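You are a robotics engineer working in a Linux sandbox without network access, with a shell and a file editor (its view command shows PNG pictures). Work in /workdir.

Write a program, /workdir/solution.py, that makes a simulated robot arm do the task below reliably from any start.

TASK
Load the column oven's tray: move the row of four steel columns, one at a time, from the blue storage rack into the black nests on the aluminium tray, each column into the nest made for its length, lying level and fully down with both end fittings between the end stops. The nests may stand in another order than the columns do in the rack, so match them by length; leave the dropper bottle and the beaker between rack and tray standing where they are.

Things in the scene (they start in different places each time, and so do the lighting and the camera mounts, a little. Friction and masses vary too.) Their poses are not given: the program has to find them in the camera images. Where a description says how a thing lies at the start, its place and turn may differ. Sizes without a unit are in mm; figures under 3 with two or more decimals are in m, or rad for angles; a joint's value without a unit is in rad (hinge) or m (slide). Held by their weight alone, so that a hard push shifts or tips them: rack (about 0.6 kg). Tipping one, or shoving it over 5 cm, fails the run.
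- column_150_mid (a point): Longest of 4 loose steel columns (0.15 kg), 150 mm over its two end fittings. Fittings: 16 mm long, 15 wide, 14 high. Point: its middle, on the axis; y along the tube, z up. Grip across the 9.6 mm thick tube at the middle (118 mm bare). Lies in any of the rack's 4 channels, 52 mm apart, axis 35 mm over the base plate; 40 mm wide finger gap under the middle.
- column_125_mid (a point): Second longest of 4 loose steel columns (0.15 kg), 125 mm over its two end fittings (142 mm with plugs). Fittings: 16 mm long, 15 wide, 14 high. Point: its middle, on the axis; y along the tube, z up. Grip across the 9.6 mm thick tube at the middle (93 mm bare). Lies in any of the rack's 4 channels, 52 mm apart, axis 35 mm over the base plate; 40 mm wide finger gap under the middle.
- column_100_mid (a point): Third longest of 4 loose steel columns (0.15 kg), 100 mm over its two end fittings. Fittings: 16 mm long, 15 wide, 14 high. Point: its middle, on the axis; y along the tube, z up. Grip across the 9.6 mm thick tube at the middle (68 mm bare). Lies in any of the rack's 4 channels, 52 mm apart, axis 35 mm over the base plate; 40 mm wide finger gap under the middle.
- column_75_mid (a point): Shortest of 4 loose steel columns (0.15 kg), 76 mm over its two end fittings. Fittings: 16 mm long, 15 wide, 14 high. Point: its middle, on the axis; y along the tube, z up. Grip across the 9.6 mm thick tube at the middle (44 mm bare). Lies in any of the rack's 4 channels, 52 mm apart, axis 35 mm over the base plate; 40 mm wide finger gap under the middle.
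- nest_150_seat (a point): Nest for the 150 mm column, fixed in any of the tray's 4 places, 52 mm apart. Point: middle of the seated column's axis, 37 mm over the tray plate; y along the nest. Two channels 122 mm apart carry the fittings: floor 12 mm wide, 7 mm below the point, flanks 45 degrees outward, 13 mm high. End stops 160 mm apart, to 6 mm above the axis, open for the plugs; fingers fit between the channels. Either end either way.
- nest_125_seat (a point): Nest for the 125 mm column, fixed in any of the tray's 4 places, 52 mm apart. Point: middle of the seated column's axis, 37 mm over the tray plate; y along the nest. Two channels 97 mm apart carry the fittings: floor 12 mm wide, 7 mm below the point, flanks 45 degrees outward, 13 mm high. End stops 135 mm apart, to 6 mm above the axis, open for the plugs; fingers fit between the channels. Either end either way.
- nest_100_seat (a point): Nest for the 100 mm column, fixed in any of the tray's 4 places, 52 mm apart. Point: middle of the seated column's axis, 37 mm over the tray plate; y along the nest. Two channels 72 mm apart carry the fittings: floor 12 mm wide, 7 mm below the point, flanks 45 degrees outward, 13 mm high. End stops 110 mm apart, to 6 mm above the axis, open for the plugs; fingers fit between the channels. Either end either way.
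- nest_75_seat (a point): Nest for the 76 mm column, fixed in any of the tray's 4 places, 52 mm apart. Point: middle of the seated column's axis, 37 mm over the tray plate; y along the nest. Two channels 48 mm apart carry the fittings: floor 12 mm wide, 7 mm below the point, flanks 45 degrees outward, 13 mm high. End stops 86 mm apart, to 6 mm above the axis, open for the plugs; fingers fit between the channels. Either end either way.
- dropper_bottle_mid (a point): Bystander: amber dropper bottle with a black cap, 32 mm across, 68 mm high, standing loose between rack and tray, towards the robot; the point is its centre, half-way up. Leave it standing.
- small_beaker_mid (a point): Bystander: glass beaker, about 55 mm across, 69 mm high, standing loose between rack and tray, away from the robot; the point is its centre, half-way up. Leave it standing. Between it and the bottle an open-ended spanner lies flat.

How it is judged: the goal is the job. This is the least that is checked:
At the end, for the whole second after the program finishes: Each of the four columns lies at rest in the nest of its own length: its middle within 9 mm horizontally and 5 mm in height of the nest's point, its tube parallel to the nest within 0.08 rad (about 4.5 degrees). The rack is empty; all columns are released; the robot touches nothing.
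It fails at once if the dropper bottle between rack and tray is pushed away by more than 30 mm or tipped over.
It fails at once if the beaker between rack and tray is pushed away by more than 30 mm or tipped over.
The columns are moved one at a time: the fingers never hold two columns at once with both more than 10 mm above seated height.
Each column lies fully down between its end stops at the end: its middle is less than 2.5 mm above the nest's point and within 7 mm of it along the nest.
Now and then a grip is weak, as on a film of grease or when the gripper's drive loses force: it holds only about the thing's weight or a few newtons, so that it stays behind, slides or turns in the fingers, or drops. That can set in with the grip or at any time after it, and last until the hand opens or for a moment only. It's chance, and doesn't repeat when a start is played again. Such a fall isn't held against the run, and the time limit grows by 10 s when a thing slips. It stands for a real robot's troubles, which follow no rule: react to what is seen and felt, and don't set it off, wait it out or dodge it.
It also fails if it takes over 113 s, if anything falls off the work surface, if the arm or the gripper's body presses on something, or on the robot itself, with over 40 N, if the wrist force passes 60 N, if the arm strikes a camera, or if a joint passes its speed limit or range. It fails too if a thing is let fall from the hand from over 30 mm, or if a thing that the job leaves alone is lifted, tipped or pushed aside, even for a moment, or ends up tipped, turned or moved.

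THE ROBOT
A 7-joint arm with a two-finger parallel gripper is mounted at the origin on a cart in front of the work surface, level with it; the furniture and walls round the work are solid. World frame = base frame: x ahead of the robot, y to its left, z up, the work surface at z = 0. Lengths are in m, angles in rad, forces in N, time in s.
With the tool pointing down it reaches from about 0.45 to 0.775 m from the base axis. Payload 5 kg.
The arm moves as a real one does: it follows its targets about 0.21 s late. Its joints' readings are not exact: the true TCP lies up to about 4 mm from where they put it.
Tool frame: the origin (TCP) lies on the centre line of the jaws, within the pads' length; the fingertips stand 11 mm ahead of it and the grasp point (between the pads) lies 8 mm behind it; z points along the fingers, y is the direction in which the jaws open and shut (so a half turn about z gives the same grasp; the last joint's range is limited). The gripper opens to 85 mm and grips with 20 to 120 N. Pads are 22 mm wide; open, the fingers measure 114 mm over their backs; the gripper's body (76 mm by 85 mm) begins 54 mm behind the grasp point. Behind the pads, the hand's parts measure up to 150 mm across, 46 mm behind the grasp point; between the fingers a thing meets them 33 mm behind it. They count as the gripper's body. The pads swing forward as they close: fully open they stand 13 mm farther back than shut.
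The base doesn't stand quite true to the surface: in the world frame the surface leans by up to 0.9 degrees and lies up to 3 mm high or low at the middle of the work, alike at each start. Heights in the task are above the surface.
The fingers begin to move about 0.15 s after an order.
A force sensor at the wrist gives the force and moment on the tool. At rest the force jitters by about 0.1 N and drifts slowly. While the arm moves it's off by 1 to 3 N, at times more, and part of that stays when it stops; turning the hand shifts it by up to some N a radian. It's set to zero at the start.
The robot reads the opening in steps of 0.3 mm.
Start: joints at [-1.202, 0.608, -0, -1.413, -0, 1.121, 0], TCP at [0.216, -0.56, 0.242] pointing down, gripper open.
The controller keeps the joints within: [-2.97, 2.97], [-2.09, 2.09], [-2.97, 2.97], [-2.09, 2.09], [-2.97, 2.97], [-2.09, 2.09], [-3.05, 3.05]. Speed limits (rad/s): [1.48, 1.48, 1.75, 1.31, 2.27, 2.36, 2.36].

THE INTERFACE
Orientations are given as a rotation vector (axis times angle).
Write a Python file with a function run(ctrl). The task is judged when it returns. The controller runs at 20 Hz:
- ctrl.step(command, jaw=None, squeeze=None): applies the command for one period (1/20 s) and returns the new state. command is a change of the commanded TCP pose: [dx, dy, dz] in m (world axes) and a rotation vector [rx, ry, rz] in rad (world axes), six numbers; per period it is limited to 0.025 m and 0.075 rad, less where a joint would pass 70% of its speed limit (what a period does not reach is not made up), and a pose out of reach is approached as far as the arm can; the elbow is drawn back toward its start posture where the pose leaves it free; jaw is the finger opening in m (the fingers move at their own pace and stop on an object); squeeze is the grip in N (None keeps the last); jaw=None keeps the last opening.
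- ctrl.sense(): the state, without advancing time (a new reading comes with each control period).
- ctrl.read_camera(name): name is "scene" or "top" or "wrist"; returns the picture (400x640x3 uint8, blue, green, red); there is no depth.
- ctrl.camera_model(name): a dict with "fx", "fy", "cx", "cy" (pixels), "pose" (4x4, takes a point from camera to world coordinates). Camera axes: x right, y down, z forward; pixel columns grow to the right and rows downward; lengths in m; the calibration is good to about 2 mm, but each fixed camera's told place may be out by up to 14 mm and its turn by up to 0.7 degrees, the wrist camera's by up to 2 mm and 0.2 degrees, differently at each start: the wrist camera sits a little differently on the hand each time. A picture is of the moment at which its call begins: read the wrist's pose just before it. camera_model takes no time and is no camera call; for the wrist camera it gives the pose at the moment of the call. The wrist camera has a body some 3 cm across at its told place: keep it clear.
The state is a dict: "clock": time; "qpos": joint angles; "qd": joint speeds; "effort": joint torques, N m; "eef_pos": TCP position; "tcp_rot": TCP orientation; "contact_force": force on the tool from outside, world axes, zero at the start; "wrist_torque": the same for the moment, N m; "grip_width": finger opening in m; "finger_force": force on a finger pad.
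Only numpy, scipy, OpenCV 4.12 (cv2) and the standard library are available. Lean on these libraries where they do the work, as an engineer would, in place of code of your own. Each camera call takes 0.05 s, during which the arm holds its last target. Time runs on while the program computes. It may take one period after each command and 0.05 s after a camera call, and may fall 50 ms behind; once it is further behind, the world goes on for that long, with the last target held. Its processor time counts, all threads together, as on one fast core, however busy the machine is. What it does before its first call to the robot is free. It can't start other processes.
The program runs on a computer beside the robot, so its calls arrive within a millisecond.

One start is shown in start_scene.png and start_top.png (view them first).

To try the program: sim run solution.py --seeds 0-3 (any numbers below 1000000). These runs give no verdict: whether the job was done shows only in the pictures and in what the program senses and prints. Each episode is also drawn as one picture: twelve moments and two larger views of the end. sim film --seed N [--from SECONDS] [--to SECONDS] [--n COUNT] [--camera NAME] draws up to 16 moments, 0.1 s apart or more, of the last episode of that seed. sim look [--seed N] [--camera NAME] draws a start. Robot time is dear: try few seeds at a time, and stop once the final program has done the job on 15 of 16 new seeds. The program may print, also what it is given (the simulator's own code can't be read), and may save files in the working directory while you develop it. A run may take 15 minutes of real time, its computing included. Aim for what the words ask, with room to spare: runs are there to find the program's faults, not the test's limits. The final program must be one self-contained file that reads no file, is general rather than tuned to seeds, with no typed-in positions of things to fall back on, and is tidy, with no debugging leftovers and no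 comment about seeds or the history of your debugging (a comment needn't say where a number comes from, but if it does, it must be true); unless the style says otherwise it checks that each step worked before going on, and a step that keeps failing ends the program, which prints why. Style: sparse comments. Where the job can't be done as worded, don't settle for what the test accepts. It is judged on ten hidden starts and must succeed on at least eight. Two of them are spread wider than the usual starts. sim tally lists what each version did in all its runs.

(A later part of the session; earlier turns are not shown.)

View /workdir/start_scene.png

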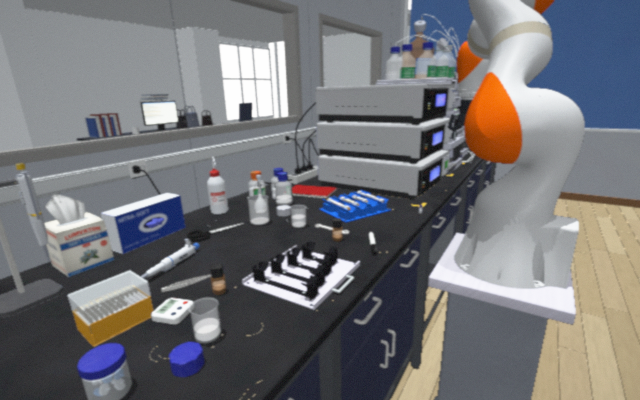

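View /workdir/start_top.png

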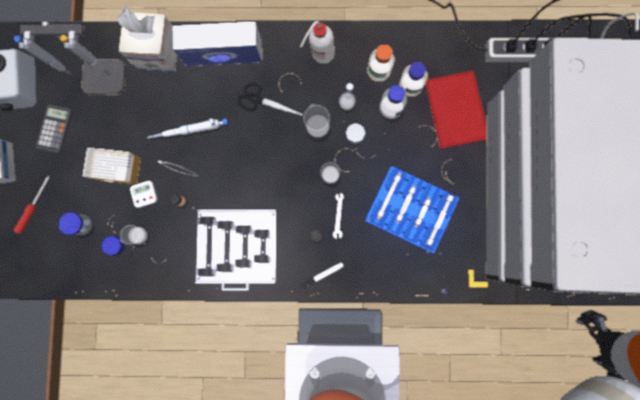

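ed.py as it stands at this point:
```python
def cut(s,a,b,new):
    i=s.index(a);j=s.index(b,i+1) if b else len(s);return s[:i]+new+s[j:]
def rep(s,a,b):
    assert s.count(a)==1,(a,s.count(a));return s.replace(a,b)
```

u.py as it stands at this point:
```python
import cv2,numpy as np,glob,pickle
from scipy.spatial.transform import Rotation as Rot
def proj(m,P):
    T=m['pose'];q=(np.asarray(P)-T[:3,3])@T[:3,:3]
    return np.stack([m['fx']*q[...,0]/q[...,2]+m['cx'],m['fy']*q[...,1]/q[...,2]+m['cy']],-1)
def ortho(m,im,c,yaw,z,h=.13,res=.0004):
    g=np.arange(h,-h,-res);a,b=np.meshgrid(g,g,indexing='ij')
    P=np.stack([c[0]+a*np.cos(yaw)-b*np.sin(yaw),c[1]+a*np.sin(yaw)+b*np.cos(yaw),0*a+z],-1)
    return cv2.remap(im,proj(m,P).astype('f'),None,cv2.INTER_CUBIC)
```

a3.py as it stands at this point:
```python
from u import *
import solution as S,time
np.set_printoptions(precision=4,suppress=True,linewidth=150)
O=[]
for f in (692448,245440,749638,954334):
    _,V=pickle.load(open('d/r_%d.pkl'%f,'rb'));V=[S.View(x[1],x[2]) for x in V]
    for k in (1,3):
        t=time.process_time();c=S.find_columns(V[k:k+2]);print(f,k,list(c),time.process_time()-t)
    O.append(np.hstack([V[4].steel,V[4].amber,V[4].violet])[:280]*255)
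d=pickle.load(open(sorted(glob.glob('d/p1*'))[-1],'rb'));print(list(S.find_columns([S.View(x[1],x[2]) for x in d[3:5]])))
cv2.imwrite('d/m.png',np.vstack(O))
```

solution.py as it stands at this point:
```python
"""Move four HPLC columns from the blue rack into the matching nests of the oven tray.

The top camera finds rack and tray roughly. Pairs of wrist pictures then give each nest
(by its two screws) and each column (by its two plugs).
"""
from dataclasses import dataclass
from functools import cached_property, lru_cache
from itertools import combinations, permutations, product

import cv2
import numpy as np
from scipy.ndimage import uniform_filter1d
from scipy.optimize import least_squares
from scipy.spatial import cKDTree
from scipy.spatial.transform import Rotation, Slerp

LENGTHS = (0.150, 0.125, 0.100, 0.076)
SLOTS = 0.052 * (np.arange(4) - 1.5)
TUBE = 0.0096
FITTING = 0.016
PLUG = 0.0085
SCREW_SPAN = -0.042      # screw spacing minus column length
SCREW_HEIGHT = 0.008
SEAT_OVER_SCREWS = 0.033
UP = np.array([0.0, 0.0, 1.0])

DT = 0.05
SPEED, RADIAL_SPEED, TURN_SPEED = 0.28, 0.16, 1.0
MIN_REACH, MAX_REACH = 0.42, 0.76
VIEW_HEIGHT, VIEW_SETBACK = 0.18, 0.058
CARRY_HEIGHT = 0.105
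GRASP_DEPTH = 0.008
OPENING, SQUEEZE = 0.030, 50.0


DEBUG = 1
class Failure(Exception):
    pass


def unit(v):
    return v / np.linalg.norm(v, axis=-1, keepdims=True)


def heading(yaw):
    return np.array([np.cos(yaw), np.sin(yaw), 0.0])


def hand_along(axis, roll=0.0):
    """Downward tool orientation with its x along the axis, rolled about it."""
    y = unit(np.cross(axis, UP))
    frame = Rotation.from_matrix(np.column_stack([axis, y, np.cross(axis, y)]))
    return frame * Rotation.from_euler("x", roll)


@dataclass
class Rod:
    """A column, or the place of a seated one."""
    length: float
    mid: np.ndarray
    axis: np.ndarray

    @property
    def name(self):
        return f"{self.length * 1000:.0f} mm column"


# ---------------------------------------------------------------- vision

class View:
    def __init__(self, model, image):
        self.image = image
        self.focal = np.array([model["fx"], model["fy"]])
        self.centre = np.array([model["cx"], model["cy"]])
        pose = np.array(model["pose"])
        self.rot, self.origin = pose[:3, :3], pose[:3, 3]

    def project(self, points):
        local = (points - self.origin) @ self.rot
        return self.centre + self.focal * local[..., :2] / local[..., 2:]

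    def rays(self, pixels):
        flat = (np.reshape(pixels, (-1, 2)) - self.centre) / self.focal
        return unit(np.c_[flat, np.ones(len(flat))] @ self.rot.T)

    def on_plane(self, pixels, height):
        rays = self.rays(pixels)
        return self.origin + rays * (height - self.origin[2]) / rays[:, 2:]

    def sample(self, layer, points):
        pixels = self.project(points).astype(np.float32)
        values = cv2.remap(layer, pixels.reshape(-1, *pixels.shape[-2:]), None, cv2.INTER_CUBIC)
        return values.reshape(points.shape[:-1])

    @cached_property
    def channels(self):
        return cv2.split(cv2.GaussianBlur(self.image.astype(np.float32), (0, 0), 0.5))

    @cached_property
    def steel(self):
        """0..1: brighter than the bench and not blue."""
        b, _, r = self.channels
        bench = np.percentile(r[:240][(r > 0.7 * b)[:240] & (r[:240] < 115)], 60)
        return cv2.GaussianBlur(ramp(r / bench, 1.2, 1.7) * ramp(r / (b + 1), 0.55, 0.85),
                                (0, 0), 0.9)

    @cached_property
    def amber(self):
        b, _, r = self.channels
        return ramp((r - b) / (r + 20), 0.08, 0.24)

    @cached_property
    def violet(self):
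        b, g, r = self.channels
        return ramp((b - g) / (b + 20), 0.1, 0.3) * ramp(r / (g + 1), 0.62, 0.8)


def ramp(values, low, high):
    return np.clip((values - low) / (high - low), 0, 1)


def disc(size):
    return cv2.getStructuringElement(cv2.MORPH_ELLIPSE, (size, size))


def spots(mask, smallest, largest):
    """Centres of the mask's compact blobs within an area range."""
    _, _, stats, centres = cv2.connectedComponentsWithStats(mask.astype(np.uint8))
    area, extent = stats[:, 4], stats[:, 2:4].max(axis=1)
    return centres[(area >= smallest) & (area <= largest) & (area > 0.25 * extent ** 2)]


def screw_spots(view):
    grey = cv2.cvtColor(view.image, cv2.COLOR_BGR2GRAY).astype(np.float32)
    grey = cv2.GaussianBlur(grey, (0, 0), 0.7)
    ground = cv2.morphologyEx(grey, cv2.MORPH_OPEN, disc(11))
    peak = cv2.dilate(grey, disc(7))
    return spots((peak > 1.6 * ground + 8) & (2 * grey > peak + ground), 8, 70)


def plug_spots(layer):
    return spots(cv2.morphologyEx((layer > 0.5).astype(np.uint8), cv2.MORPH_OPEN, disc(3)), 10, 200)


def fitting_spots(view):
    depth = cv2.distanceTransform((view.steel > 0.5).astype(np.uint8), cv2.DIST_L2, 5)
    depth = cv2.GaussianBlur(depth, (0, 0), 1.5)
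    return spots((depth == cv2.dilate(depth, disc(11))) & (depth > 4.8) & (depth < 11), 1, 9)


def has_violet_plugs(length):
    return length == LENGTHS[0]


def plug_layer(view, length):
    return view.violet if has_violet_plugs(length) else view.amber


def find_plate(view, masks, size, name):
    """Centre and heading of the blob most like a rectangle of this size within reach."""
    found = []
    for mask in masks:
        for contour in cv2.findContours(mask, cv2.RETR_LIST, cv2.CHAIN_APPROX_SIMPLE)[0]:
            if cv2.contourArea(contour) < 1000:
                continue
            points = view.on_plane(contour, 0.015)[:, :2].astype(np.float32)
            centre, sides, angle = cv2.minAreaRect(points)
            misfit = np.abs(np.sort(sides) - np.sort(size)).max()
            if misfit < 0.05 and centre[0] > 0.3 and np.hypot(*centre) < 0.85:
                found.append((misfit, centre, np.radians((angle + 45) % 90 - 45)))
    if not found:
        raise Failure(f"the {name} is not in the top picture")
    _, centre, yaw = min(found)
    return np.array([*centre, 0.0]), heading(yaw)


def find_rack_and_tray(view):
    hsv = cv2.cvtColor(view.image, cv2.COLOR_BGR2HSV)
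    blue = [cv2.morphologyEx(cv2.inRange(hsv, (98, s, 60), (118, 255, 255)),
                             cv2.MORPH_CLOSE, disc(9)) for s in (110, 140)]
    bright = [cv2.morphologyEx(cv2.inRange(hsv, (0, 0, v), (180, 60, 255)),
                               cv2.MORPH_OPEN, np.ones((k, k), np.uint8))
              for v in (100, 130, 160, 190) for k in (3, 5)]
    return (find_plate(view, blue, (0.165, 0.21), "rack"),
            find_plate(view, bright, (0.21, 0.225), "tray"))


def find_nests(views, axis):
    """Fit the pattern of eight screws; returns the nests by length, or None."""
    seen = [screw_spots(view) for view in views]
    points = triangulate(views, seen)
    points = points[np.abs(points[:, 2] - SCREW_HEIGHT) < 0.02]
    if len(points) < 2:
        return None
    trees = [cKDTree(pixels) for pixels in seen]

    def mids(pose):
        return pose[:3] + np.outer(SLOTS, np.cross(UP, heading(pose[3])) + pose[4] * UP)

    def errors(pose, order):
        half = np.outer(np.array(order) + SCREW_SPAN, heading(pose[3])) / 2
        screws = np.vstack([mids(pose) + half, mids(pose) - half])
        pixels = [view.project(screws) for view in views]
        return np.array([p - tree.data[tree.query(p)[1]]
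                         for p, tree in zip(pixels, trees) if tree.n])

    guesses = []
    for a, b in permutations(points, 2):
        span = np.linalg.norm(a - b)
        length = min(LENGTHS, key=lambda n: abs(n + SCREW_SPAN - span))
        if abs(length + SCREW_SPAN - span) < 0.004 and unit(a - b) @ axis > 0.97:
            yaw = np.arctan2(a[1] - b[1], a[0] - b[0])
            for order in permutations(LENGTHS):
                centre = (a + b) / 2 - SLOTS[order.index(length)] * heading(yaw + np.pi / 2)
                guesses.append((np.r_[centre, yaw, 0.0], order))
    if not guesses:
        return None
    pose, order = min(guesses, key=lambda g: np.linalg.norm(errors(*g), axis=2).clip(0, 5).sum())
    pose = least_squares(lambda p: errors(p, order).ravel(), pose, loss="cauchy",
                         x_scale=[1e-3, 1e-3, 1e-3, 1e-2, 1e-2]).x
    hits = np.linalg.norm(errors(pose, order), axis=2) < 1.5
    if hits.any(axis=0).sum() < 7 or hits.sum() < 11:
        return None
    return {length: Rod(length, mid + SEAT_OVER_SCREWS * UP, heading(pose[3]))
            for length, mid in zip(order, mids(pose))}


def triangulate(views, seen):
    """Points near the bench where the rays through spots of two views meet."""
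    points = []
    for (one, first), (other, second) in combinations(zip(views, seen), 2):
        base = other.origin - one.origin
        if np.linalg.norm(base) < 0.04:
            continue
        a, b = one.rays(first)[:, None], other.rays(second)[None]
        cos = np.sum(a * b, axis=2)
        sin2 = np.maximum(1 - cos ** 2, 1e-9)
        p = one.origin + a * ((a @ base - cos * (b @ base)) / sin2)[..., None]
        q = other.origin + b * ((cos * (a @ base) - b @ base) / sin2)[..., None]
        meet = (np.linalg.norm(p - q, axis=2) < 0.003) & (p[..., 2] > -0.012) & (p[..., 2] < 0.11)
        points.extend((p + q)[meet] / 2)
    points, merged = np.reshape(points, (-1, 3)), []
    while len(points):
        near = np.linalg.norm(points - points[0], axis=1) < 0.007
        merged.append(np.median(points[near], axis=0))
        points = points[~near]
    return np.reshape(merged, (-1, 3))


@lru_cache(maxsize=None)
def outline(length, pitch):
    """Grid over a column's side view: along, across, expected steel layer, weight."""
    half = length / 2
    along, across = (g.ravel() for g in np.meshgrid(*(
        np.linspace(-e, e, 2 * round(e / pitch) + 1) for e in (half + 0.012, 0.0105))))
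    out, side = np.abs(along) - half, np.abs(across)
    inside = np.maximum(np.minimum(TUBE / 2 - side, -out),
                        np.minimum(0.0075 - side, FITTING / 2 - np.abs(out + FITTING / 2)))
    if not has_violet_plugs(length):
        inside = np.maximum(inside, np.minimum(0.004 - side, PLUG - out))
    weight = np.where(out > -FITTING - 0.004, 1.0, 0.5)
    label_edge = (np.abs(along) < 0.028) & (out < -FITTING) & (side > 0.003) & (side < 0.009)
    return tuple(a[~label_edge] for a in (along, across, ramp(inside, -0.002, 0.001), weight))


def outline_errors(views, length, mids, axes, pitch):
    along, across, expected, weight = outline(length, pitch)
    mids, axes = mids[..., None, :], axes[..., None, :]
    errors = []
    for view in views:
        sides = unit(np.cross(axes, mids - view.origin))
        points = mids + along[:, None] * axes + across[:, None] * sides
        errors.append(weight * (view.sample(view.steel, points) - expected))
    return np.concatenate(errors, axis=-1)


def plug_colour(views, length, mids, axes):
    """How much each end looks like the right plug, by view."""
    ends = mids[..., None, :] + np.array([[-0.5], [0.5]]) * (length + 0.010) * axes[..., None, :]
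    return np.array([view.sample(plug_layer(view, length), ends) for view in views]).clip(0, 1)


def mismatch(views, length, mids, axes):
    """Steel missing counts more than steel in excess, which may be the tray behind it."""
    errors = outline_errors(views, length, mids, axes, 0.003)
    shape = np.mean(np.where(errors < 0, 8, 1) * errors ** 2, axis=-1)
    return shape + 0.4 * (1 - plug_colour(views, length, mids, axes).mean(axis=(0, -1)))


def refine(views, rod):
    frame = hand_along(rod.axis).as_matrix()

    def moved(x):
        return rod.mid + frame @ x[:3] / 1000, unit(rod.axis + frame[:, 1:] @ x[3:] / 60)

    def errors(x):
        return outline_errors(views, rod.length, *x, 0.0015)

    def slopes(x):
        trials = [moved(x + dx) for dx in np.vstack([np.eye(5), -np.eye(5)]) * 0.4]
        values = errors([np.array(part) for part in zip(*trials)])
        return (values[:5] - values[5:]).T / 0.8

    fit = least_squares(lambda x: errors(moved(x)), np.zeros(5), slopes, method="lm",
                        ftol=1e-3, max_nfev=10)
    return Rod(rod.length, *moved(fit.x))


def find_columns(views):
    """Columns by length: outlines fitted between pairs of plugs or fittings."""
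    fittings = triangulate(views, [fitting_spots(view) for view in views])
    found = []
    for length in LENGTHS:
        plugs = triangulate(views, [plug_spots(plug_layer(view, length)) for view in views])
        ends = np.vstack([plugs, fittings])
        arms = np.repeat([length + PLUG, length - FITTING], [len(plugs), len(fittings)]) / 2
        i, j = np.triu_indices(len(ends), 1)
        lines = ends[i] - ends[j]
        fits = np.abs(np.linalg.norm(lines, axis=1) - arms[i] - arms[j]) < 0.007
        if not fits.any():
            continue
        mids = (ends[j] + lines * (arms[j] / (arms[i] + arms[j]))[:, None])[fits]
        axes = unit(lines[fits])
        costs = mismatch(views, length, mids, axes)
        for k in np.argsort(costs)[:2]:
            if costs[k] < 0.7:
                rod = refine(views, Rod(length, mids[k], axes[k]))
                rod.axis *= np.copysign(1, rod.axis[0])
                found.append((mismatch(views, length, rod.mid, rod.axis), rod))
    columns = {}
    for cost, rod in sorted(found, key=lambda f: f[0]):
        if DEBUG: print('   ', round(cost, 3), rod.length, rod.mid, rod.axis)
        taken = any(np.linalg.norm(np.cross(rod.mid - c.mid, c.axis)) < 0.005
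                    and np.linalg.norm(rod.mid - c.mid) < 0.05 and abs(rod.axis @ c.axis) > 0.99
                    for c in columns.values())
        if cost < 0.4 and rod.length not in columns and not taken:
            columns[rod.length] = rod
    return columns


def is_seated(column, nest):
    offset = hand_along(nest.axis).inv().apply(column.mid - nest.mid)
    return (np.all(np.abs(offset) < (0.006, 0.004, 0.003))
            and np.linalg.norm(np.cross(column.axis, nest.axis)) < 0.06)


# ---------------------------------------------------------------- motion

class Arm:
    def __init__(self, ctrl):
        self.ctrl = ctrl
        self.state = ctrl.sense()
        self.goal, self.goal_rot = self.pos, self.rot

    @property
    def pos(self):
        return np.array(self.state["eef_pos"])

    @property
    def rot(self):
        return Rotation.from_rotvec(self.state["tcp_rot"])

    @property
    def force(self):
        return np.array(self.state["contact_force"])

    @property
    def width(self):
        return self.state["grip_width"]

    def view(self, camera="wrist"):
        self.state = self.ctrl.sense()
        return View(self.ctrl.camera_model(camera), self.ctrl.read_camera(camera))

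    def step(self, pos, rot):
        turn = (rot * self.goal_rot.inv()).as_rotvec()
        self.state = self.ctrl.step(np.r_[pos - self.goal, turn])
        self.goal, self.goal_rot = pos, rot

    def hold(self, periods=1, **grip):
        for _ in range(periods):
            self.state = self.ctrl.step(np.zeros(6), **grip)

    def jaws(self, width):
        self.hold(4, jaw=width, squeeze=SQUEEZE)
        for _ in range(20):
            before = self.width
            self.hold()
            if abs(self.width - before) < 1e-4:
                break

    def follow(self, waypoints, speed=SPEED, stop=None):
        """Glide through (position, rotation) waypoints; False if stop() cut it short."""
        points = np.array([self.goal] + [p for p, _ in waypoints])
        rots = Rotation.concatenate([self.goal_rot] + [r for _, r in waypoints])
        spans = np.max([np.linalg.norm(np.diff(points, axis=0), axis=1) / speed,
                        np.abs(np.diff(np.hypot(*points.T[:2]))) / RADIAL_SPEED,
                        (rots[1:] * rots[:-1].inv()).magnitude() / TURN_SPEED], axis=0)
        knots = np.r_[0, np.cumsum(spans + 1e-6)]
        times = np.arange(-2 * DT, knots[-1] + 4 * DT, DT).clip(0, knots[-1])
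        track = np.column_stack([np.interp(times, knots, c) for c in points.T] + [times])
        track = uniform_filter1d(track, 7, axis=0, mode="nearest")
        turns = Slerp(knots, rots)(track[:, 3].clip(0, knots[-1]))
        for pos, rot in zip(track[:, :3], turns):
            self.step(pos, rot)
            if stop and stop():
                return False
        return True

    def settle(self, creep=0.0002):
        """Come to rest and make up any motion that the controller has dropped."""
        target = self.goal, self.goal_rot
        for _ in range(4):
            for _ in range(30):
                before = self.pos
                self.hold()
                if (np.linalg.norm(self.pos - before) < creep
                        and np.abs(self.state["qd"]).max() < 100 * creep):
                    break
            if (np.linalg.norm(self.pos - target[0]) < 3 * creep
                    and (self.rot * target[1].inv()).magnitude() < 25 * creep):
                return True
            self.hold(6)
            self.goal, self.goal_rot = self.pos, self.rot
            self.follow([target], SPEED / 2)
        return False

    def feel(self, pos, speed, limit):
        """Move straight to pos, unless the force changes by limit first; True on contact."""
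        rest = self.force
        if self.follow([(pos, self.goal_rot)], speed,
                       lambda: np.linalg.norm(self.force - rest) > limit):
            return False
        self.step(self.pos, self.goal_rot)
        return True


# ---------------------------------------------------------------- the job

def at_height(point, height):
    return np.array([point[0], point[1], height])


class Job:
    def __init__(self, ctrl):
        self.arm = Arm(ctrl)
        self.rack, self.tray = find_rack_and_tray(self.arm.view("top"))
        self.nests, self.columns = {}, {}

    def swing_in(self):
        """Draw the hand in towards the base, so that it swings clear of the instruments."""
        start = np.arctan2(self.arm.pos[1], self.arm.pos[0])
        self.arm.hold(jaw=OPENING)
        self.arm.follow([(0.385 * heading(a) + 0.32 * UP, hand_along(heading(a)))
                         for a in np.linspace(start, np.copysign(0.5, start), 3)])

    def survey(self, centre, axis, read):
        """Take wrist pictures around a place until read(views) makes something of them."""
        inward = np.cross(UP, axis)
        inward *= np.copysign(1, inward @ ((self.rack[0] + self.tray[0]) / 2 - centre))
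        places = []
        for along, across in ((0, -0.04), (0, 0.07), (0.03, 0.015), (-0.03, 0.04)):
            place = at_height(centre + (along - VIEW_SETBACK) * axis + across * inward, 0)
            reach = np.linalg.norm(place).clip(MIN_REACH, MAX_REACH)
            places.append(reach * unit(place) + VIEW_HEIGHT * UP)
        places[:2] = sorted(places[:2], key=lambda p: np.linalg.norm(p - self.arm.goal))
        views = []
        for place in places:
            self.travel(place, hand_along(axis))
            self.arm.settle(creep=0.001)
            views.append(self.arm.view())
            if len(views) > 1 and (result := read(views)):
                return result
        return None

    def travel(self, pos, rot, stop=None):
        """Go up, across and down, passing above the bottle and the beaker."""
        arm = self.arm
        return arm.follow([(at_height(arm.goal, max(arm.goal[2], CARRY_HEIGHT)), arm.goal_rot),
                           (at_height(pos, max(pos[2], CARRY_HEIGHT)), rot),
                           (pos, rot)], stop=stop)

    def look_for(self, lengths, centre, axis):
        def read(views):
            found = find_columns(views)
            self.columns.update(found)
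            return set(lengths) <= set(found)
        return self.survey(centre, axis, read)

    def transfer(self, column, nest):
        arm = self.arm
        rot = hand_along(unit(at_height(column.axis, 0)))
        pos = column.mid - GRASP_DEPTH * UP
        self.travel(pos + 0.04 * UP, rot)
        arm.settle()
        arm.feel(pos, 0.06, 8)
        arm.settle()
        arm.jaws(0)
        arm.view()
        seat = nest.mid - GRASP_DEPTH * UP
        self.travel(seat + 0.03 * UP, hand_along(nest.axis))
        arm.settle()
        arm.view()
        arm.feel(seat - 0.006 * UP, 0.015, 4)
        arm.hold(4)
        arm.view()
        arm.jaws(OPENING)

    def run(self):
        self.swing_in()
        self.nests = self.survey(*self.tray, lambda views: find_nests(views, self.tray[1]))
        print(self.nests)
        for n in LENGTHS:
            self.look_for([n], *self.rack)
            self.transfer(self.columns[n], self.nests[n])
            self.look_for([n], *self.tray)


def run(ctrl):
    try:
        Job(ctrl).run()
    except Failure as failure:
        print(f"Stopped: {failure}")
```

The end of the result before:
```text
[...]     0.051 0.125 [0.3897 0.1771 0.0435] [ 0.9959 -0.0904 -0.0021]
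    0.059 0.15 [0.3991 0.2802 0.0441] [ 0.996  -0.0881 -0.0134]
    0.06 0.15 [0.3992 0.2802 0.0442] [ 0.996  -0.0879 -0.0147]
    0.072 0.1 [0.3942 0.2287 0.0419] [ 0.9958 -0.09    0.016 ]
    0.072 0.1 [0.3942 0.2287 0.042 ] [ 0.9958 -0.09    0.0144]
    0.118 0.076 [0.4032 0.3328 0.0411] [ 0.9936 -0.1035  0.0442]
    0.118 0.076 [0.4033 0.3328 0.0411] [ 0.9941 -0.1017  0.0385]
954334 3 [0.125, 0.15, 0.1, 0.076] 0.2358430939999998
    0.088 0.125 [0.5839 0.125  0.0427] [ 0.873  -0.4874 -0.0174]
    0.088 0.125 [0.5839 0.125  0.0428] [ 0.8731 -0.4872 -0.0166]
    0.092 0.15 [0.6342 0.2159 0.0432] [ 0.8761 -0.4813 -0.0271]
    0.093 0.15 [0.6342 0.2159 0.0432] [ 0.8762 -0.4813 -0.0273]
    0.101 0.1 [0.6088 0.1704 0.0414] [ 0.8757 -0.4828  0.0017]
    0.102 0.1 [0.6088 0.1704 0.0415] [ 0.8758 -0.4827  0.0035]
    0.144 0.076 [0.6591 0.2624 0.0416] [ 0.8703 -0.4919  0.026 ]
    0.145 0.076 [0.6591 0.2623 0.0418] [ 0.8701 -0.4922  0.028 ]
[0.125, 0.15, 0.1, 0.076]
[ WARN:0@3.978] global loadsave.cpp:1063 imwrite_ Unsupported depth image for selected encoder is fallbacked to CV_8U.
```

```bash
cd /workdir; cat > e2.py <<'E'
from ed import *
s=open('solution.py').read()
s=rep(s,"""        return ramp((r - b) / (r + 20), 0.08, 0.24)
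""","""        return ramp((r - b) / (r + 20), 0.08, 0.24)

    @cached_property
    def amber_specks(self):
        return cv2.morphologyEx(self.amber, cv2.MORPH_TOPHAT, np.ones((15, 15), np.uint8))
""")
s=rep(s,"else view.amber","else view.amber_specks")
s=rep(s,"        if not fits.any():","        fits &= np.abs(lines[:, 2]) < 0.75 * (arms[i] + arms[j])\n        if not fits.any():")
s=cut(s,"        for k in np.argsort(costs)","    columns = {}","""        for k in np.argsort(costs)[:3]:
            if costs[k] > 0.7:
                break
            rod = refine(views, Rod(length, mids[k], axes[k] * np.copysign(1, axes[k, 0])))
            found.append((mismatch(views, length, rod.mid, rod.axis), rod))
            if found[-1][0] < 0.2:
                break
""")
s=rep(s,"cost < 0.4 and","cost < 0.36 and")
open('solution.py','w').write(s)
E
python3 e2.py; cat solution.py wrap.txt > dev.py; time sim run dev.py --seeds 23
```

```text
seed 23: stopped at 64.30 s: the arm or the gripper's body pressed on something with over 40 N (arm wrist1 on detector_unit_3_c5) (64.3 s, 0.27 s of it while the program computed)
  peaks (forces smoothed over 0.04 s; joint_speed as a share of its limit): {'wrist_N': 35.36, 'joint_speed': 0.4}
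  printed:
    {0.076: Rod(length=0.076, mid=array([ 0.5344, -0.3305,  0.0404]), axis=array([ 0.9859, -0.1671,  0.    ])), 0.1: Rod(length=0.1, mid=array([ 0.5431, -0.2792,  0.0405]), axis=array([ 0.9859, -0.1671,  0.    ])), 0.15: Rod(length=0.15, mid=array([ 0.5518, -0.228 ,  0.0407]), axis=array([ 0.9859, -0.1671,  0.    ])), 0.125: Rod(length=0.125, mid=array([ 0.5605, -0.1767,  0.0408]), axis=array([ 0.9859, -0.1671,  0.    ]))}
        0.034 0.15 [0.4577 0.2694 0.0448] [ 0.995  -0.099  -0.0098]
        0.049 0.125 [0.4679 0.373  0.0439] [ 0.9954 -0.0947 -0.0127]
        0.055 0.1 [0.4524 0.2178 0.0435] [ 0.9952 -0.098   0.0058]
        0.084 0.076 [0.4625 0.3215 0.0418] [ 0.9943 -0.1042  0.0229]
        0.648 0.1 [ 0.4666 -0.1746  0.0281] [ 0.0031  0.9231 -0.3845]
        0.665 0.076 [0.5335 0.0144 0.0037] [0.9621 0.2702 0.0371]
        0.659 0.1 [ 0.5285  0.0167 -0.0008] [ 0.8613  0.4604 -0.2149]
        0.666 0.1 [ 0.502   0.0109 -0.0035] [ 0.9106  0.3837 -0.1533]
        0.669 0.1 [ 0.5022  0.0096 -0.002 ] [ 0.8835  0.422  -0.2033]
        0.669 0.076 [0.5334 0.014  0.004 ] [0.9621 0.2703 0.0367]
        0.671 0.076 [0.5335 0.014  0.0041] [0.96   0.2787 0.0268]
        0.674 0.076 [0.5334 0.0135 0.0046] [0.9663 0.2502 0.0601]
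        0.038 0.15 [0.4574 0.2674 0.045 ] [ 0.9949 -0.1003 -0.0087]
        0.051 0.125 [0.468  0.373  0.0441] [ 0.9954 -0.0943 -0.0143]
        0.057 0.1 [0.4524 0.2178 0.0437] [ 0.9951 -0.0985  0.0055]
        0.084 0.076 [0.4625 0.3216 0.042 ] [ 0.9944 -0.104   0.02  ]
        0.134 0.125 [ 0.5595 -0.1764  0.0373] [ 0.9842 -0.1767  0.0147]
        0.668 0.076 [ 0.4815 -0.2009  0.0698] [0.45   0.4713 0.7585]
        0.035 0.15 [0.4574 0.2674 0.045 ] [ 0.9949 -0.1003 -0.0095]
        0.056 0.1 [0.4523 0.2178 0.0437] [ 0.9951 -0.0984  0.0062]
        0.085 0.076 [0.4625 0.3216 0.042 ] [ 0.9944 -0.1038  0.0196]
        0.133 0.125 [ 0.5594 -0.1763  0.0368] [ 0.9846 -0.1746  0.0077]
        0.144 0.1 [ 0.5424 -0.2803  0.0393] [ 0.9855 -0.1694  0.0086]
        0.636 0.076 [ 0.4849 -0.1506  0.0266] [ 0.6022 -0.5931  0.5344]
        0.676 0.076 [ 0.4816 -0.201   0.07  ] [0.451  0.4638 0.7625]
        0.033 0.15 [0.4574 0.2674 0.045 ] [ 0.9949 -0.1003 -0.0093]
        0.082 0.076 [0.4624 0.3216 0.042 ] [ 0.9943 -0.104   0.0224]
        0.586 0.1 [0.4336 0.2697 0.0445] [ 0.9937 -0.1035  0.043 ]
        0.658 0.125 [0.4448 0.2687 0.0429] [ 0.9947 -0.1008  0.0209]
    d/r_749638.pkl
seed 23 drawn, picture: /workdir/pics/film_7_23.png
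1 run

real	2m31.168s
user	0m0.026s
sys	0m0.013s
```

```bash
cd /workdir; cat > tr.py <<'E'
from u import *
import sys
np.set_printoptions(precision=1,suppress=True,linewidth=170)
S,V=pickle.load(open('d/r_%s.pkl'%sys.argv[1],'rb'))
for a in sys.argv[2:]:
    a,b,k=map(float,a.split(':'))
    for s,c,kw in [x for x in S if a<=x[0]['clock']<=b][::int(k)]:
        print('%.2f'%s['clock'],s['eef_pos']*1000,s['contact_force'],s['wrist_torque']*100,'%.1f %.1f'%(s['grip_width']*1000,s['finger_force']),kw or '')
    print()
E
python3 -c "
from u import *
S,V=pickle.load(open('d/r_749638.pkl','rb'));print([(i,round(v[3]['clock'],1),round(v[3]['eef_pos'][2],3)) for i,v in enumerate(V)])
I=[v[2] for v in V if v[3]['eef_pos'][2]<.1];print(len(I))
I=[i[:,140:460] for i in I+[V[-4][2]]*3][:12]
cv2.imwrite('d/m.png',np.vstack([np.hstack(I[i:i+6]) for i in (0,6)]))"; python3 tr.py 749638 11.5:16:2 62.5:65:2
```

View /workdir/d/m.png

View /workdir/pics/film_7_23.png

```text
[(0, 0.0, np.float64(0.242)), (1, 4.3, np.float64(0.181)), (2, 5.3, np.float64(0.18)), (3, 7.9, np.float64(0.18)), (4, 9.0, np.float64(0.18)), (5, 13.2, np.float64(0.037)), (6, 16.2, np.float64(0.063)), (7, 19.2, np.float64(0.027)), (8, 21.0, np.float64(0.179)), (9, 22.1, np.float64(0.18)), (10, 23.0, np.float64(0.18)), (11, 24.0, np.float64(0.18)), (12, 26.5, np.float64(0.18)), (13, 27.6, np.float64(0.18)), (14, 30.9, np.float64(0.036)), (15, 34.1, np.float64(0.063)), (16, 36.9, np.float64(0.031)), (17, 38.6, np.float64(0.179)), (18, 39.7, np.float64(0.18)), (19, 42.2, np.float64(0.18)), (20, 43.3, np.float64(0.18)), (21, 46.5, np.float64(0.036)), (22, 49.6, np.float64(0.063)), (23, 52.3, np.float64(0.032)), (24, 54.0, np.float64(0.179)), (25, 55.0, np.float64(0.18)), (26, 57.2, np.float64(0.18)), (27, 58.3, np.float64(0.18)), (28, 61.3, np.float64(0.034))]
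10
11.50 [457.7 269.4  76.8] [-0.2  0.4  0.1] [-0.8 -0.5  1.4] 30.1 0.0 
11.60 [457.7 269.4  76.6] [-0.1  0.1  0.4] [-0.5 -0.7  1. ] 30.1 0.0 
11.70 [457.7 269.4  75.5] [-0.1  0.8  0.2] [-1.  -0.7  0.6] 30.1 0.0 
11.80 [457.7 269.4  73.1] [0.  0.5 1.2] [ 0.2 -0.8  1.1] 30.1 0.0 
11.90 [457.7 269.4  69.2] [-0.2 -0.   0.6] [-0.2 -0.9  0.9] 30.1 0.0 
12.00 [457.7 269.4  64.1] [-1.   0.7  0.3] [-1.2 -1.1  1.4] 30.1 0.0 
12.10 [457.7 269.4  58.5] [-0.7  1.  -0.4] [-0.6 -0.6  2.2] 30.1 0.0 
12.20 [457.7 269.5  52.7] [-1.   0.3  0.4] [-0.2 -1.   2. ] 30.1 0.0 
12.30 [457.7 269.4  47.2] [-0.4  0.6  0.6] [-1.2 -0.5  1.4] 30.1 0.0 
12.40 [457.7 269.4  42.7] [0.1 0.3 0.4] [-0.7 -1.2  0.6] 30.1 0.0 
12.50 [457.7 269.4  39.6] [ 0.2  0.4 -0. ] [-1.3 -0.8  0.6] 30.1 0.0 
12.60 [457.7 269.4  38. ] [-0.   0.4 -0.2] [-2.  -0.7  0.3] 30.1 0.0 
12.70 [457.7 269.4  37.3] [-0.3  0.3 -0.1] [-1.3 -1.   1.6] 30.1 0.0 
12.80 [457.7 269.4  37. ] [-0.2  0.6 -0. ] [-0.8 -0.5  1.3] 30.1 0.0 {'jaw': 0, 'squeeze': 50.0}
12.90 [457.7 269.4  36.9] [-0.3  0.6  0. ] [-1.7 -0.9  1.9] 30.1 0.0 {'jaw': 0, 'squeeze': 50.0}
13.00 [457.7 269.4  36.8] [-0.4  0.6 -0.1] [-1.5 -0.5  1.1] 16.6 0.0 
13.10 [457.7 269.4  36.9] [-1.5  0.5  4.3] [-10.7  19.4   2.6] 7.6 48.8 
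13.25 [457.7 269.4  36.9] [-0.9  0.6  2.7] [-2.2  8.3  3.7] 7.6 48.7 
13.35 [457.6 269.4  37.7] [-0.6  0.5 -1.8] [ 0.3 -0.6  2.5] 9.1 12.2 
13.45 [457.6 269.3  42.7] [-0.8  0.9 -3.4] [-1.  -0.5  1.7] 9.1 9.4 
13.55 [457.7 269.1  53.7] [ 0.8  0.2 -0.2] [12.4 -0.   1.2] 9.1 4.7 
13.65 [458.4 266.4  69.2] [-0.   0.4 -2.3] [4.5 1.1 1.2] 0.0 0.0 
13.75 [460.3 258.2  84.5] [-0.6  2.   0.1] [6.4 0.4 1.2] 0.0 0.0 
13.85 [463.3 243.3  95.4] [0.1 1.1 0.9] [6.5 0.8 1.9] 0.0 0.0 
13.95 [467.6 221.9 101. ] [0.3 1.2 1.6] [ 2.  -0.2  2.2] 0.0 0.0 
14.05 [472.4 197.  103.4] [-0.2  2.6 -0.3] [ 0.7 -0.6  2.6] 0.0 0.0 
14.15 [477.5 170.6 104.4] [-0.2  2.1  0.5] [ 0.3 -0.6  1.6] 0.0 0.0 
14.25 [482.7 143.5 104.8] [-0.8  0.6  0.8] [-1.1 -0.6  1.6] 0.0 0.0 
14.35 [488.  116.3 105. ] [-1.1 -0.  -2.3] [-1.  -1.7  2.2] 0.0 0.0 
14.45 [493.1  88.9 105. ] [ 1.   0.3 -1.5] [-1.2 -0.5  1.1] 0.0 0.0 
14.55 [498.3  61.4 105. ] [-0.8 -0.  -1.3] [-0.6 -0.2  1.4] 0.0 0.0 
14.65 [503.5  34.  105. ] [-0.5 -0.2  0.4] [-0.5 -0.7  2. ] 0.0 0.0 
14.75 [508.7   6.5 105. ] [-1.3 -0.  -1.7] [-1.1 -0.1  1.3] 0.0 0.0 
14.85 [513.9 -20.9 105. ] [ 1.2 -0.   1.2] [-0.8 -0.2  2.1] 0.0 0.0 
14.95 [519.1 -48.4 105. ] [-0.3  0.   0.6] [-1.  -0.4  1.7] 0.0 0.0 
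15.05 [524.3 -75.8 105. ] [-1.  -1.1 -1.5] [-1.6 -0.4  1.1] 0.0 0.0 
15.15 [ 529.5 -103.3  105. ] [-1.2  0.2  1.3] [-0.6 -0.9  1.7] 0.0 0.0 
15.25 [ 534.8 -130.8  105. ] [-0.8  1.  -0.4] [-1.1 -0.2  1.8] 0.0 0.0 
15.35 [ 540.  -158.2  104.9] [0.1 0.1 0.4] [-3.9 -1.2  1.6] 0.0 0.0 
15.45 [ 544.6 -183.3  102.3] [-2.2 -0.3  1.6] [-6.7 -1.1  0.9] 0.0 0.0 
15.55 [ 548.1 -203.3   95.5] [0.4 1.  1.3] [-8.8 -2.   2.3] 0.0 0.0 
15.65 [ 550.2 -216.5   85.7] [ 0.4 -0.7 -0.1] [-9.6 -1.   1.2] 0.0 0.0 
15.75 [ 551.1 -223.2   75.4] [-0.9 -0.3  0.5] [-5.2 -1.4  1.9] 0.0 0.0 
15.85 [ 551.5 -226.    68.4] [ 0.2  0.4 -0.4] [-2.8 -0.5  1.8] 0.0 0.0 
15.95 [ 551.6 -227.2   65. ] [-0.4  1.   0.1] [-0.4 -0.   1.7] 0.0 0.0 

62.52 [480.4 169.2 104.9] [0.8 0.6 0.2] [-0.2 -1.2  2.6] 7.9 48.6 
62.62 [483.5 141.5 104.9] [ 1.9 -0.3 -2. ] [-0.3 -0.2  0.9] 7.9 48.6 
62.72 [486.6 113.7 105. ] [ 0.2  0.7 -1.5] [-0.6 -0.5  0.9] 7.9 48.6 
62.82 [489.6  86.  105. ] [ 0.1  0.5 -0.2] [-1.2 -0.3  1.3] 7.9 48.6 
62.92 [492.7  58.2 105. ] [-0.4  0.1 -0.1] [-0.3 -0.2  1.2] 7.9 48.6 
63.02 [495.8  30.4 105. ] [1.5 0.7 0. ] [-0.9  0.2  1.2] 7.9 48.6 
63.12 [498.8   2.7 105. ] [ 0.6  0.6 -1.6] [-1.3 -0.5  1.2] 7.9 48.6 
63.22 [501.9 -25.1 105. ] [ 1.3  1.3 -1.4] [-1.6 -0.1  1.1] 7.9 48.6 
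63.32 [505.  -52.9 105. ] [-1.6  0.4  0.9] [-1.2  0.1  2.3] 7.9 48.6 
63.42 [508.1 -80.6 105. ] [-0.7 -0.8  0.5] [-0.9 -0.6  2.9] 7.9 48.6 
63.52 [ 511.2 -108.4  105. ] [-0.6 -0.5 -2.2] [-1.5 -0.4  1.5] 7.9 48.6 
63.62 [ 514.2 -136.2  105. ] [ 0.4  1.2 -4.5] [-0.8 -0.3  1.2] 7.9 48.6 
63.72 [ 517.3 -164.   105. ] [ 0.7  1.3 -1. ] [0.  0.1 2.1] 7.9 48.6 
63.82 [ 520.4 -191.9  105. ] [-0.2  0.6 -1.5] [-0.   0.2  2.2] 7.9 48.6 
63.92 [ 523.5 -219.7  105. ] [-1.   0.6 -1.9] [-0.9  0.2  2.1] 7.9 48.6 
64.02 [ 526.6 -247.6  105. ] [1.  1.7 1.9] [-0.7 -0.4  1.2] 7.9 48.6 
64.12 [ 529.5 -274.4  103.9] [-0.3 -0.6  1.8] [-6.8 -0.5  1.4] 7.9 48.6 
64.22 [ 531.8 -297.3   99. ] [ 0.1 -1.7  0.2] [-10.2  -1.8   1.9] 7.9 48.6
```

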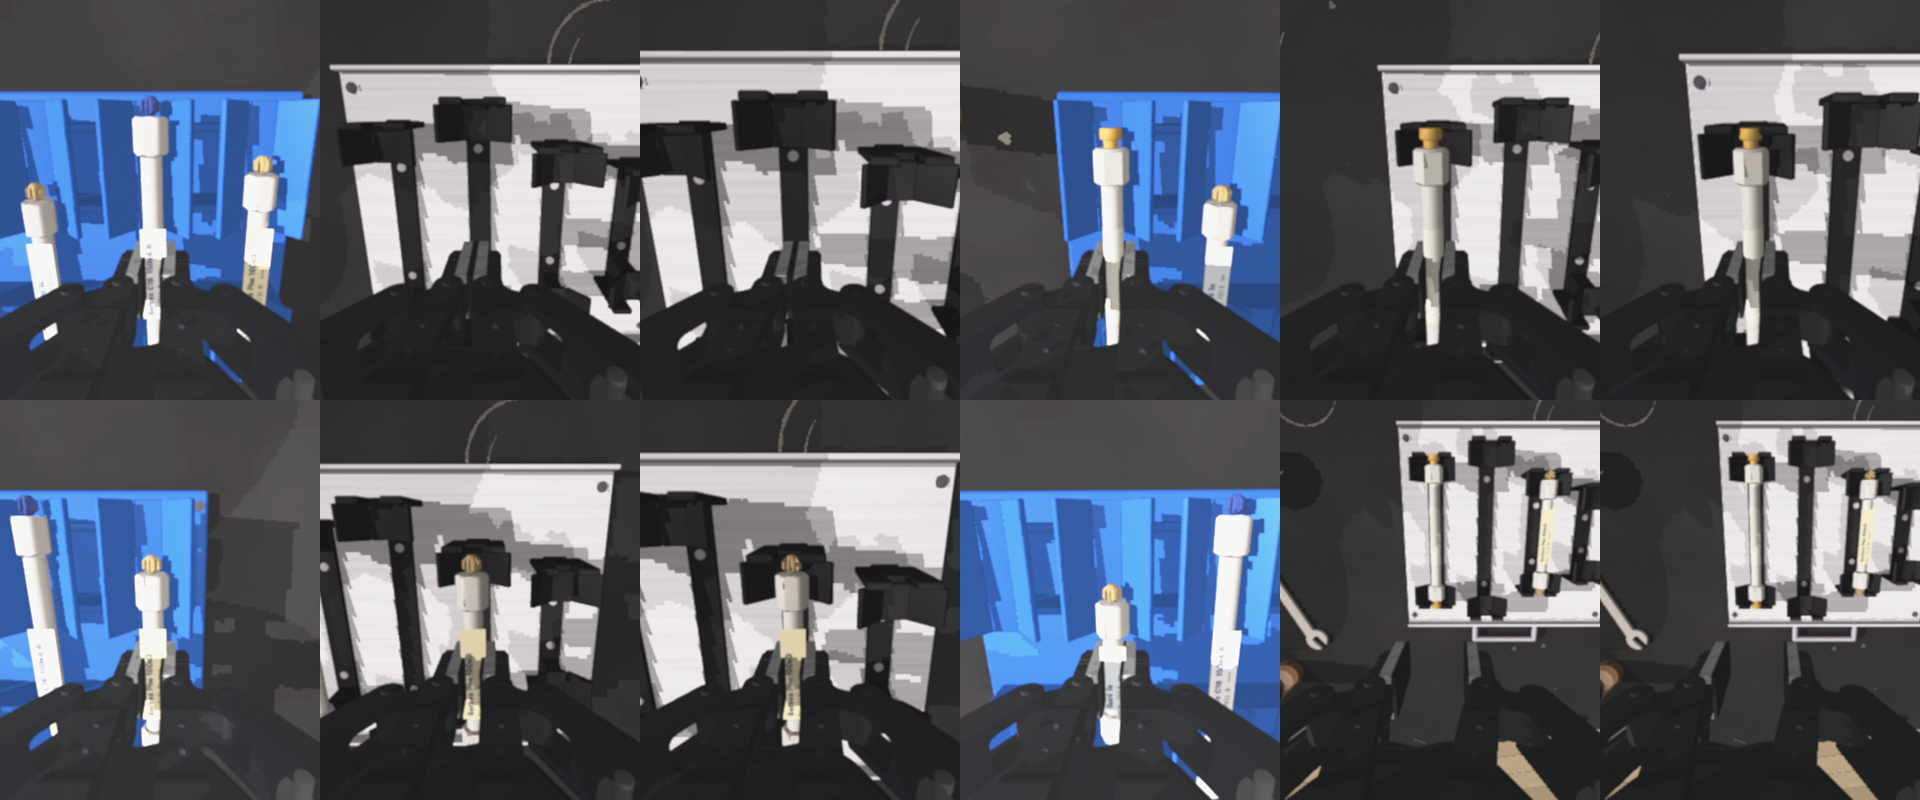

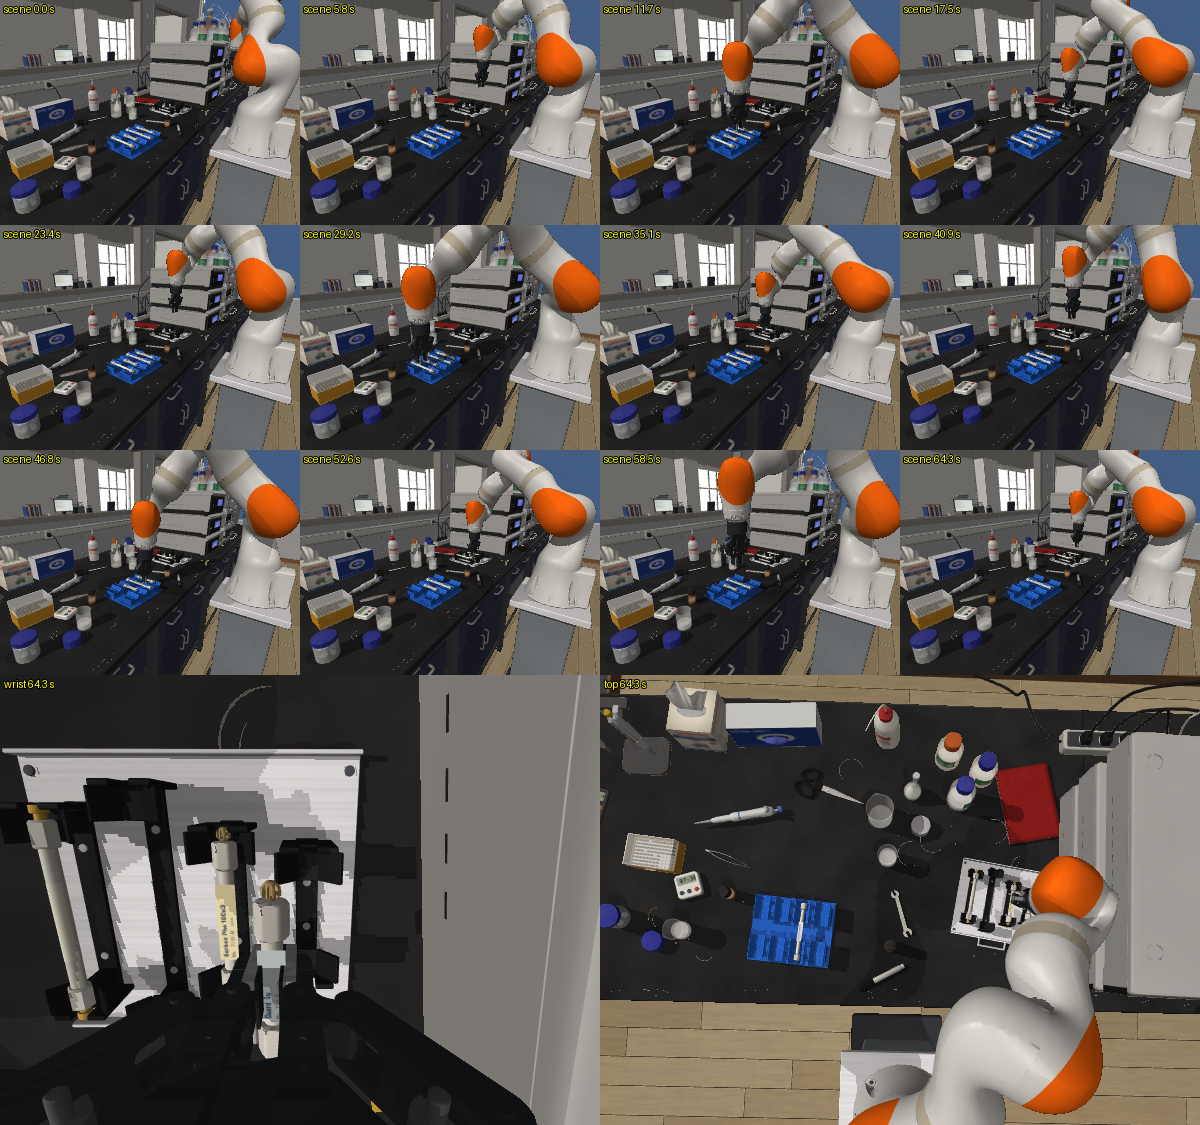

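```bash
cd /workdir; python3 tr.py 749638 36.2:37.4:1 51.7:52.5:1; cat > a4.py <<'E'
from u import *
import types,sys
np.set_printoptions(precision=4,suppress=True,linewidth=150)
for w in (.5,.15):
    S=types.ModuleType('S');sys.modules['S']=S
    src=open('solution.py').read().replace("1.0, 0.5)","1.0, 0.5 if pitch>.002 else %f)"%w).replace('DEBUG = 1','DEBUG = 0');exec(src,S.__dict__)
    for f,ks in ((749638,(3,17,24)),(692448,(3,)),(245440,(3,)),(954334,(3,))):
        _,V=pickle.load(open('d/r_%d.pkl'%f,'rb'));V=[S.View(x[1],x[2]) for x in V]
        for k in ks:
            for n,c in sorted(S.find_columns(V[k:k+2]).items()):print(w,f,k,n,c.mid,c.axis)
E
python3 a4.py
```

```text
36.22 [ 560.5 -176.7   37.3] [-0.4 -0.1 -1.9] [-0.4 -0.6  1.6] 7.3 48.6 
36.27 [ 560.5 -176.7   36.5] [-0.3  0.4 -2. ] [-0.  -0.3  2.1] 7.3 48.6 
36.32 [ 560.5 -176.7   35.7] [-0.2  0.4 -1.5] [-0.  -0.6  1.3] 7.3 48.6 
36.37 [ 560.5 -176.7   35. ] [-0.3 -0.  -1.4] [ 0.6 -0.6  2.4] 7.3 48.6 
36.42 [ 560.5 -176.7   34.2] [-0.1 -0.  -1. ] [-0.2 -0.2  1.6] 7.3 48.6 
36.47 [ 560.4 -176.7   33.5] [-0.4  0.6 -1. ] [-0.5  0.   1.4] 7.3 48.6 
36.52 [ 560.5 -176.7   32.7] [-0.8  1.1 -1.3] [-0.6 -0.2  1.9] 7.3 48.6 
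36.57 [ 560.5 -176.7   32. ] [-0.1  0.5 -0.6] [0.9 0.8 2. ] 7.3 48.7 
36.62 [ 560.5 -176.7   31.4] [-4.5  1.7 19.4] [29.  87.4  1.2] 7.3 50.5 
36.67 [ 560.6 -176.7   31.1] [-9.3  3.2 35.4] [ 58.7 182.3   0.5] 7.3 51.7 
36.72 [ 560.6 -176.7   31. ] [-9.7  3.3 34.4] [ 61.5 188.    0.7] 7.3 51.4 
36.77 [ 560.6 -176.7   31.1] [-8.5  2.7 26.4] [ 51.7 159.2   1.4] 7.3 50.8 
36.82 [ 560.6 -176.7   31.2] [-6.6  2.1 20. ] [ 41.  126.9   0.4] 7.3 50.4 
36.87 [ 560.6 -176.7   31.3] [-5.3  1.9 15.6] [ 34.4 101.8   0.8] 7.3 50.0 
36.97 [ 560.5 -176.7   31.4] [-3.7  1.4 10.7] [24.3 72.3  0.7] 7.3 49.6 {'jaw': 0.03, 'squeeze': 50.0}
37.02 [ 560.5 -176.7   31.5] [-3.4  1.2  9.4] [21.8 65.   0.1] 7.3 49.6 {'jaw': 0.03, 'squeeze': 50.0}
37.07 [ 560.5 -176.7   31.5] [-3.2  1.1  8.6] [20.3 59.9  1. ] 7.3 49.5 {'jaw': 0.03, 'squeeze': 50.0}
37.12 [ 560.6 -176.7   31.4] [-0.3  0.1  0. ] [-0.9  0.1  1. ] 13.1 0.0 {'jaw': 0.03, 'squeeze': 50.0}
37.17 [ 560.5 -176.7   31.4] [-0.4  0.2  0.2] [-0.8  0.1  1.2] 20.4 0.0 
37.22 [ 560.5 -176.7   31.4] [-0.4  0.1  0.1] [-0.6 -0.4  1.5] 28.0 0.0 
37.27 [ 560.5 -176.7   31.4] [-0.5  0.1  0. ] [-0.8 -0.7  1.5] 30.1 0.0 
37.32 [ 560.5 -176.7   31.4] [-0.4  0.2  0. ] [-0.5 -0.5  1.2] 30.1 0.0 
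37.37 [ 560.5 -176.7   31.4] [-0.3  0.2 -0. ] [-0.6 -0.   1.3] 30.1 0.0 

51.72 [ 543.1 -279.2   36.2] [-0.4 -0.1 -1.8] [ 0.6 -0.1  1.2] 7.6 48.7 
51.77 [ 543.1 -279.2   35.4] [-0.3  0.2 -1.1] [ 0.3 -0.3  2.1] 7.6 48.7 
51.82 [ 543.1 -279.2   34.7] [-0.3 -0.1 -1.6] [ 0.5 -0.5  3. ] 7.6 48.7 
51.87 [ 543.1 -279.2   33.9] [-0.9  0.4 -1.7] [0.3 0.  2. ] 7.6 48.7 
51.92 [ 543.1 -279.2   33.2] [-0.8  0.1 -1.8] [-0.6  0.1  2.3] 7.6 48.7 
51.97 [ 543.1 -279.2   32.4] [-0.2  0.  -1.7] [0.4 0.4 1.5] 7.6 48.7 
52.02 [ 543.1 -279.2   31.7] [-4.4  2.3 17.7] [43.9 88.6  0.8] 7.6 50.6 
52.07 [ 543.2 -279.3   31.5] [-9.3  4.4 37. ] [ 82.8 180.3   2.7] 7.6 52.5 
52.12 [ 543.3 -279.4   31.5] [-9.1  3.8 36. ] [ 76.1 175.4   4. ] 7.6 52.4 
52.17 [ 543.3 -279.4   31.6] [-7.4  3.1 26.8] [ 58.4 137.6   2.1] 7.6 51.6 
52.22 [ 543.3 -279.4   31.7] [-5.2  2.2 19.6] [38.1 97.5  1.9] 7.6 50.9 
52.27 [ 543.2 -279.4   31.7] [-3.5  1.3 14. ] [21.1 64.4  2.2] 7.6 50.4 
52.37 [ 543.2 -279.4   31.8] [-1.4  0.1  8. ] [ 1.8 25.5  2.6] 7.6 49.8 {'jaw': 0.03, 'squeeze': 50.0}
52.42 [ 543.2 -279.4   31.9] [-1.  -0.   6.5] [-4.1 14.6  2.7] 7.6 49.6 {'jaw': 0.03, 'squeeze': 50.0}
52.47 [ 543.2 -279.4   31.9] [-0.6 -0.1  5.6] [-7.4  7.8  2.5] 7.6 49.5 {'jaw': 0.03, 'squeeze': 50.0}

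0.5 749638 3 0.076 [0.4625 0.3215 0.0418] [ 0.9943 -0.1042  0.0229]
0.5 749638 3 0.1 [0.4524 0.2178 0.0435] [ 0.9952 -0.098   0.0058]
0.5 749638 3 0.125 [0.4679 0.373  0.0439] [ 0.9954 -0.0947 -0.0127]
0.5 749638 3 0.15 [0.4577 0.2694 0.0448] [ 0.995  -0.099  -0.0098]
0.5 749638 17 0.125 [ 0.5595 -0.1764  0.0373] [ 0.9842 -0.1767  0.0147]
0.5 749638 24 0.1 [ 0.5424 -0.2803  0.0393] [ 0.9855 -0.1694  0.0086]
0.5 749638 24 0.125 [ 0.5594 -0.1763  0.0368] [ 0.9846 -0.1746  0.0077]
0.5 692448 3 0.076 [ 0.524  -0.2914  0.0394] [ 0.9312 -0.3623  0.0401]
0.5 692448 3 0.1 [ 0.5438 -0.2435  0.0392] [ 0.9265 -0.3762  0.0048]
0.5 692448 3 0.125 [ 0.583  -0.1473  0.0402] [ 0.9258 -0.3779 -0.0068]
0.5 692448 3 0.15 [ 0.5635 -0.1955  0.0407] [ 0.9258 -0.3778 -0.0126]
0.5 245440 3 0.076 [ 0.5165 -0.0879  0.0391] [0.9053 0.4243 0.0206]
0.5 245440 3 0.1 [ 0.5388 -0.1349  0.0393] [0.9043 0.4268 0.0058]
0.5 245440 3 0.125 [ 0.5609 -0.1817  0.0402] [ 0.9046  0.4263 -0.0013]
0.5 245440 3 0.15 [ 0.4951 -0.0414  0.0423] [ 0.9038  0.4278 -0.0084]
0.5 954334 3 0.076 [0.4033 0.3328 0.0411] [ 0.9941 -0.1017  0.0385]
0.5 954334 3 0.1 [0.3942 0.2287 0.0419] [ 0.9958 -0.09    0.016 ]
0.5 954334 3 0.125 [0.3897 0.1771 0.0435] [ 0.9959 -0.0906 -0.0026]
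0.5 954334 3 0.15 [0.3991 0.2802 0.0441] [ 0.996  -0.0881 -0.0134]
0.15 749638 3 0.076 [0.4624 0.3215 0.0418] [ 0.9942 -0.1047  0.025 ]
0.15 749638 3 0.1 [0.4523 0.2178 0.0434] [ 0.9952 -0.0981  0.0053]
0.15 749638 3 0.125 [0.468  0.3729 0.044 ] [ 0.9954 -0.0946 -0.0131]
0.15 749638 3 0.15 [0.4577 0.2694 0.0449] [ 0.995  -0.099  -0.0105]
0.15 749638 17 0.125 [ 0.5595 -0.1768  0.0381] [ 0.9842 -0.1763  0.0141]
0.15 749638 24 0.1 [ 0.5424 -0.2804  0.0391] [ 0.9855 -0.1694  0.0076]
0.15 749638 24 0.125 [ 0.5594 -0.1766  0.0375] [ 0.9847 -0.1742  0.0069]
0.15 692448 3 0.076 [ 0.5239 -0.2915  0.0389] [ 0.9311 -0.3628  0.0385]
0.15 692448 3 0.1 [ 0.5437 -0.2435  0.0391] [ 0.9266 -0.3761  0.0056]
0.15 692448 3 0.125 [ 0.583  -0.1473  0.0401] [ 0.9258 -0.3779 -0.0072]
0.15 692448 3 0.15 [ 0.5636 -0.1955  0.0408] [ 0.9258 -0.3779 -0.0134]
0.15 245440 3 0.076 [ 0.5165 -0.0879  0.039 ] [0.9052 0.4245 0.0196]
0.15 245440 3 0.1 [ 0.5388 -0.1349  0.0392] [0.9043 0.4268 0.0062]
0.15 245440 3 0.125 [ 0.5609 -0.1817  0.0401] [ 0.9047  0.4261 -0.0021]
0.15 245440 3 0.15 [ 0.4951 -0.0415  0.0425] [ 0.9038  0.4279 -0.0086]
0.15 954334 3 0.076 [0.4033 0.3328 0.041 ] [ 0.994  -0.1019  0.0394]
0.15 954334 3 0.1 [0.3942 0.2287 0.0419] [ 0.9958 -0.09    0.0153]
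0.15 954334 3 0.125 [0.3897 0.1771 0.0435] [ 0.9959 -0.0905 -0.0023]
0.15 954334 3 0.15 [0.3991 0.2801 0.0444] [ 0.996  -0.0881 -0.0135]
```

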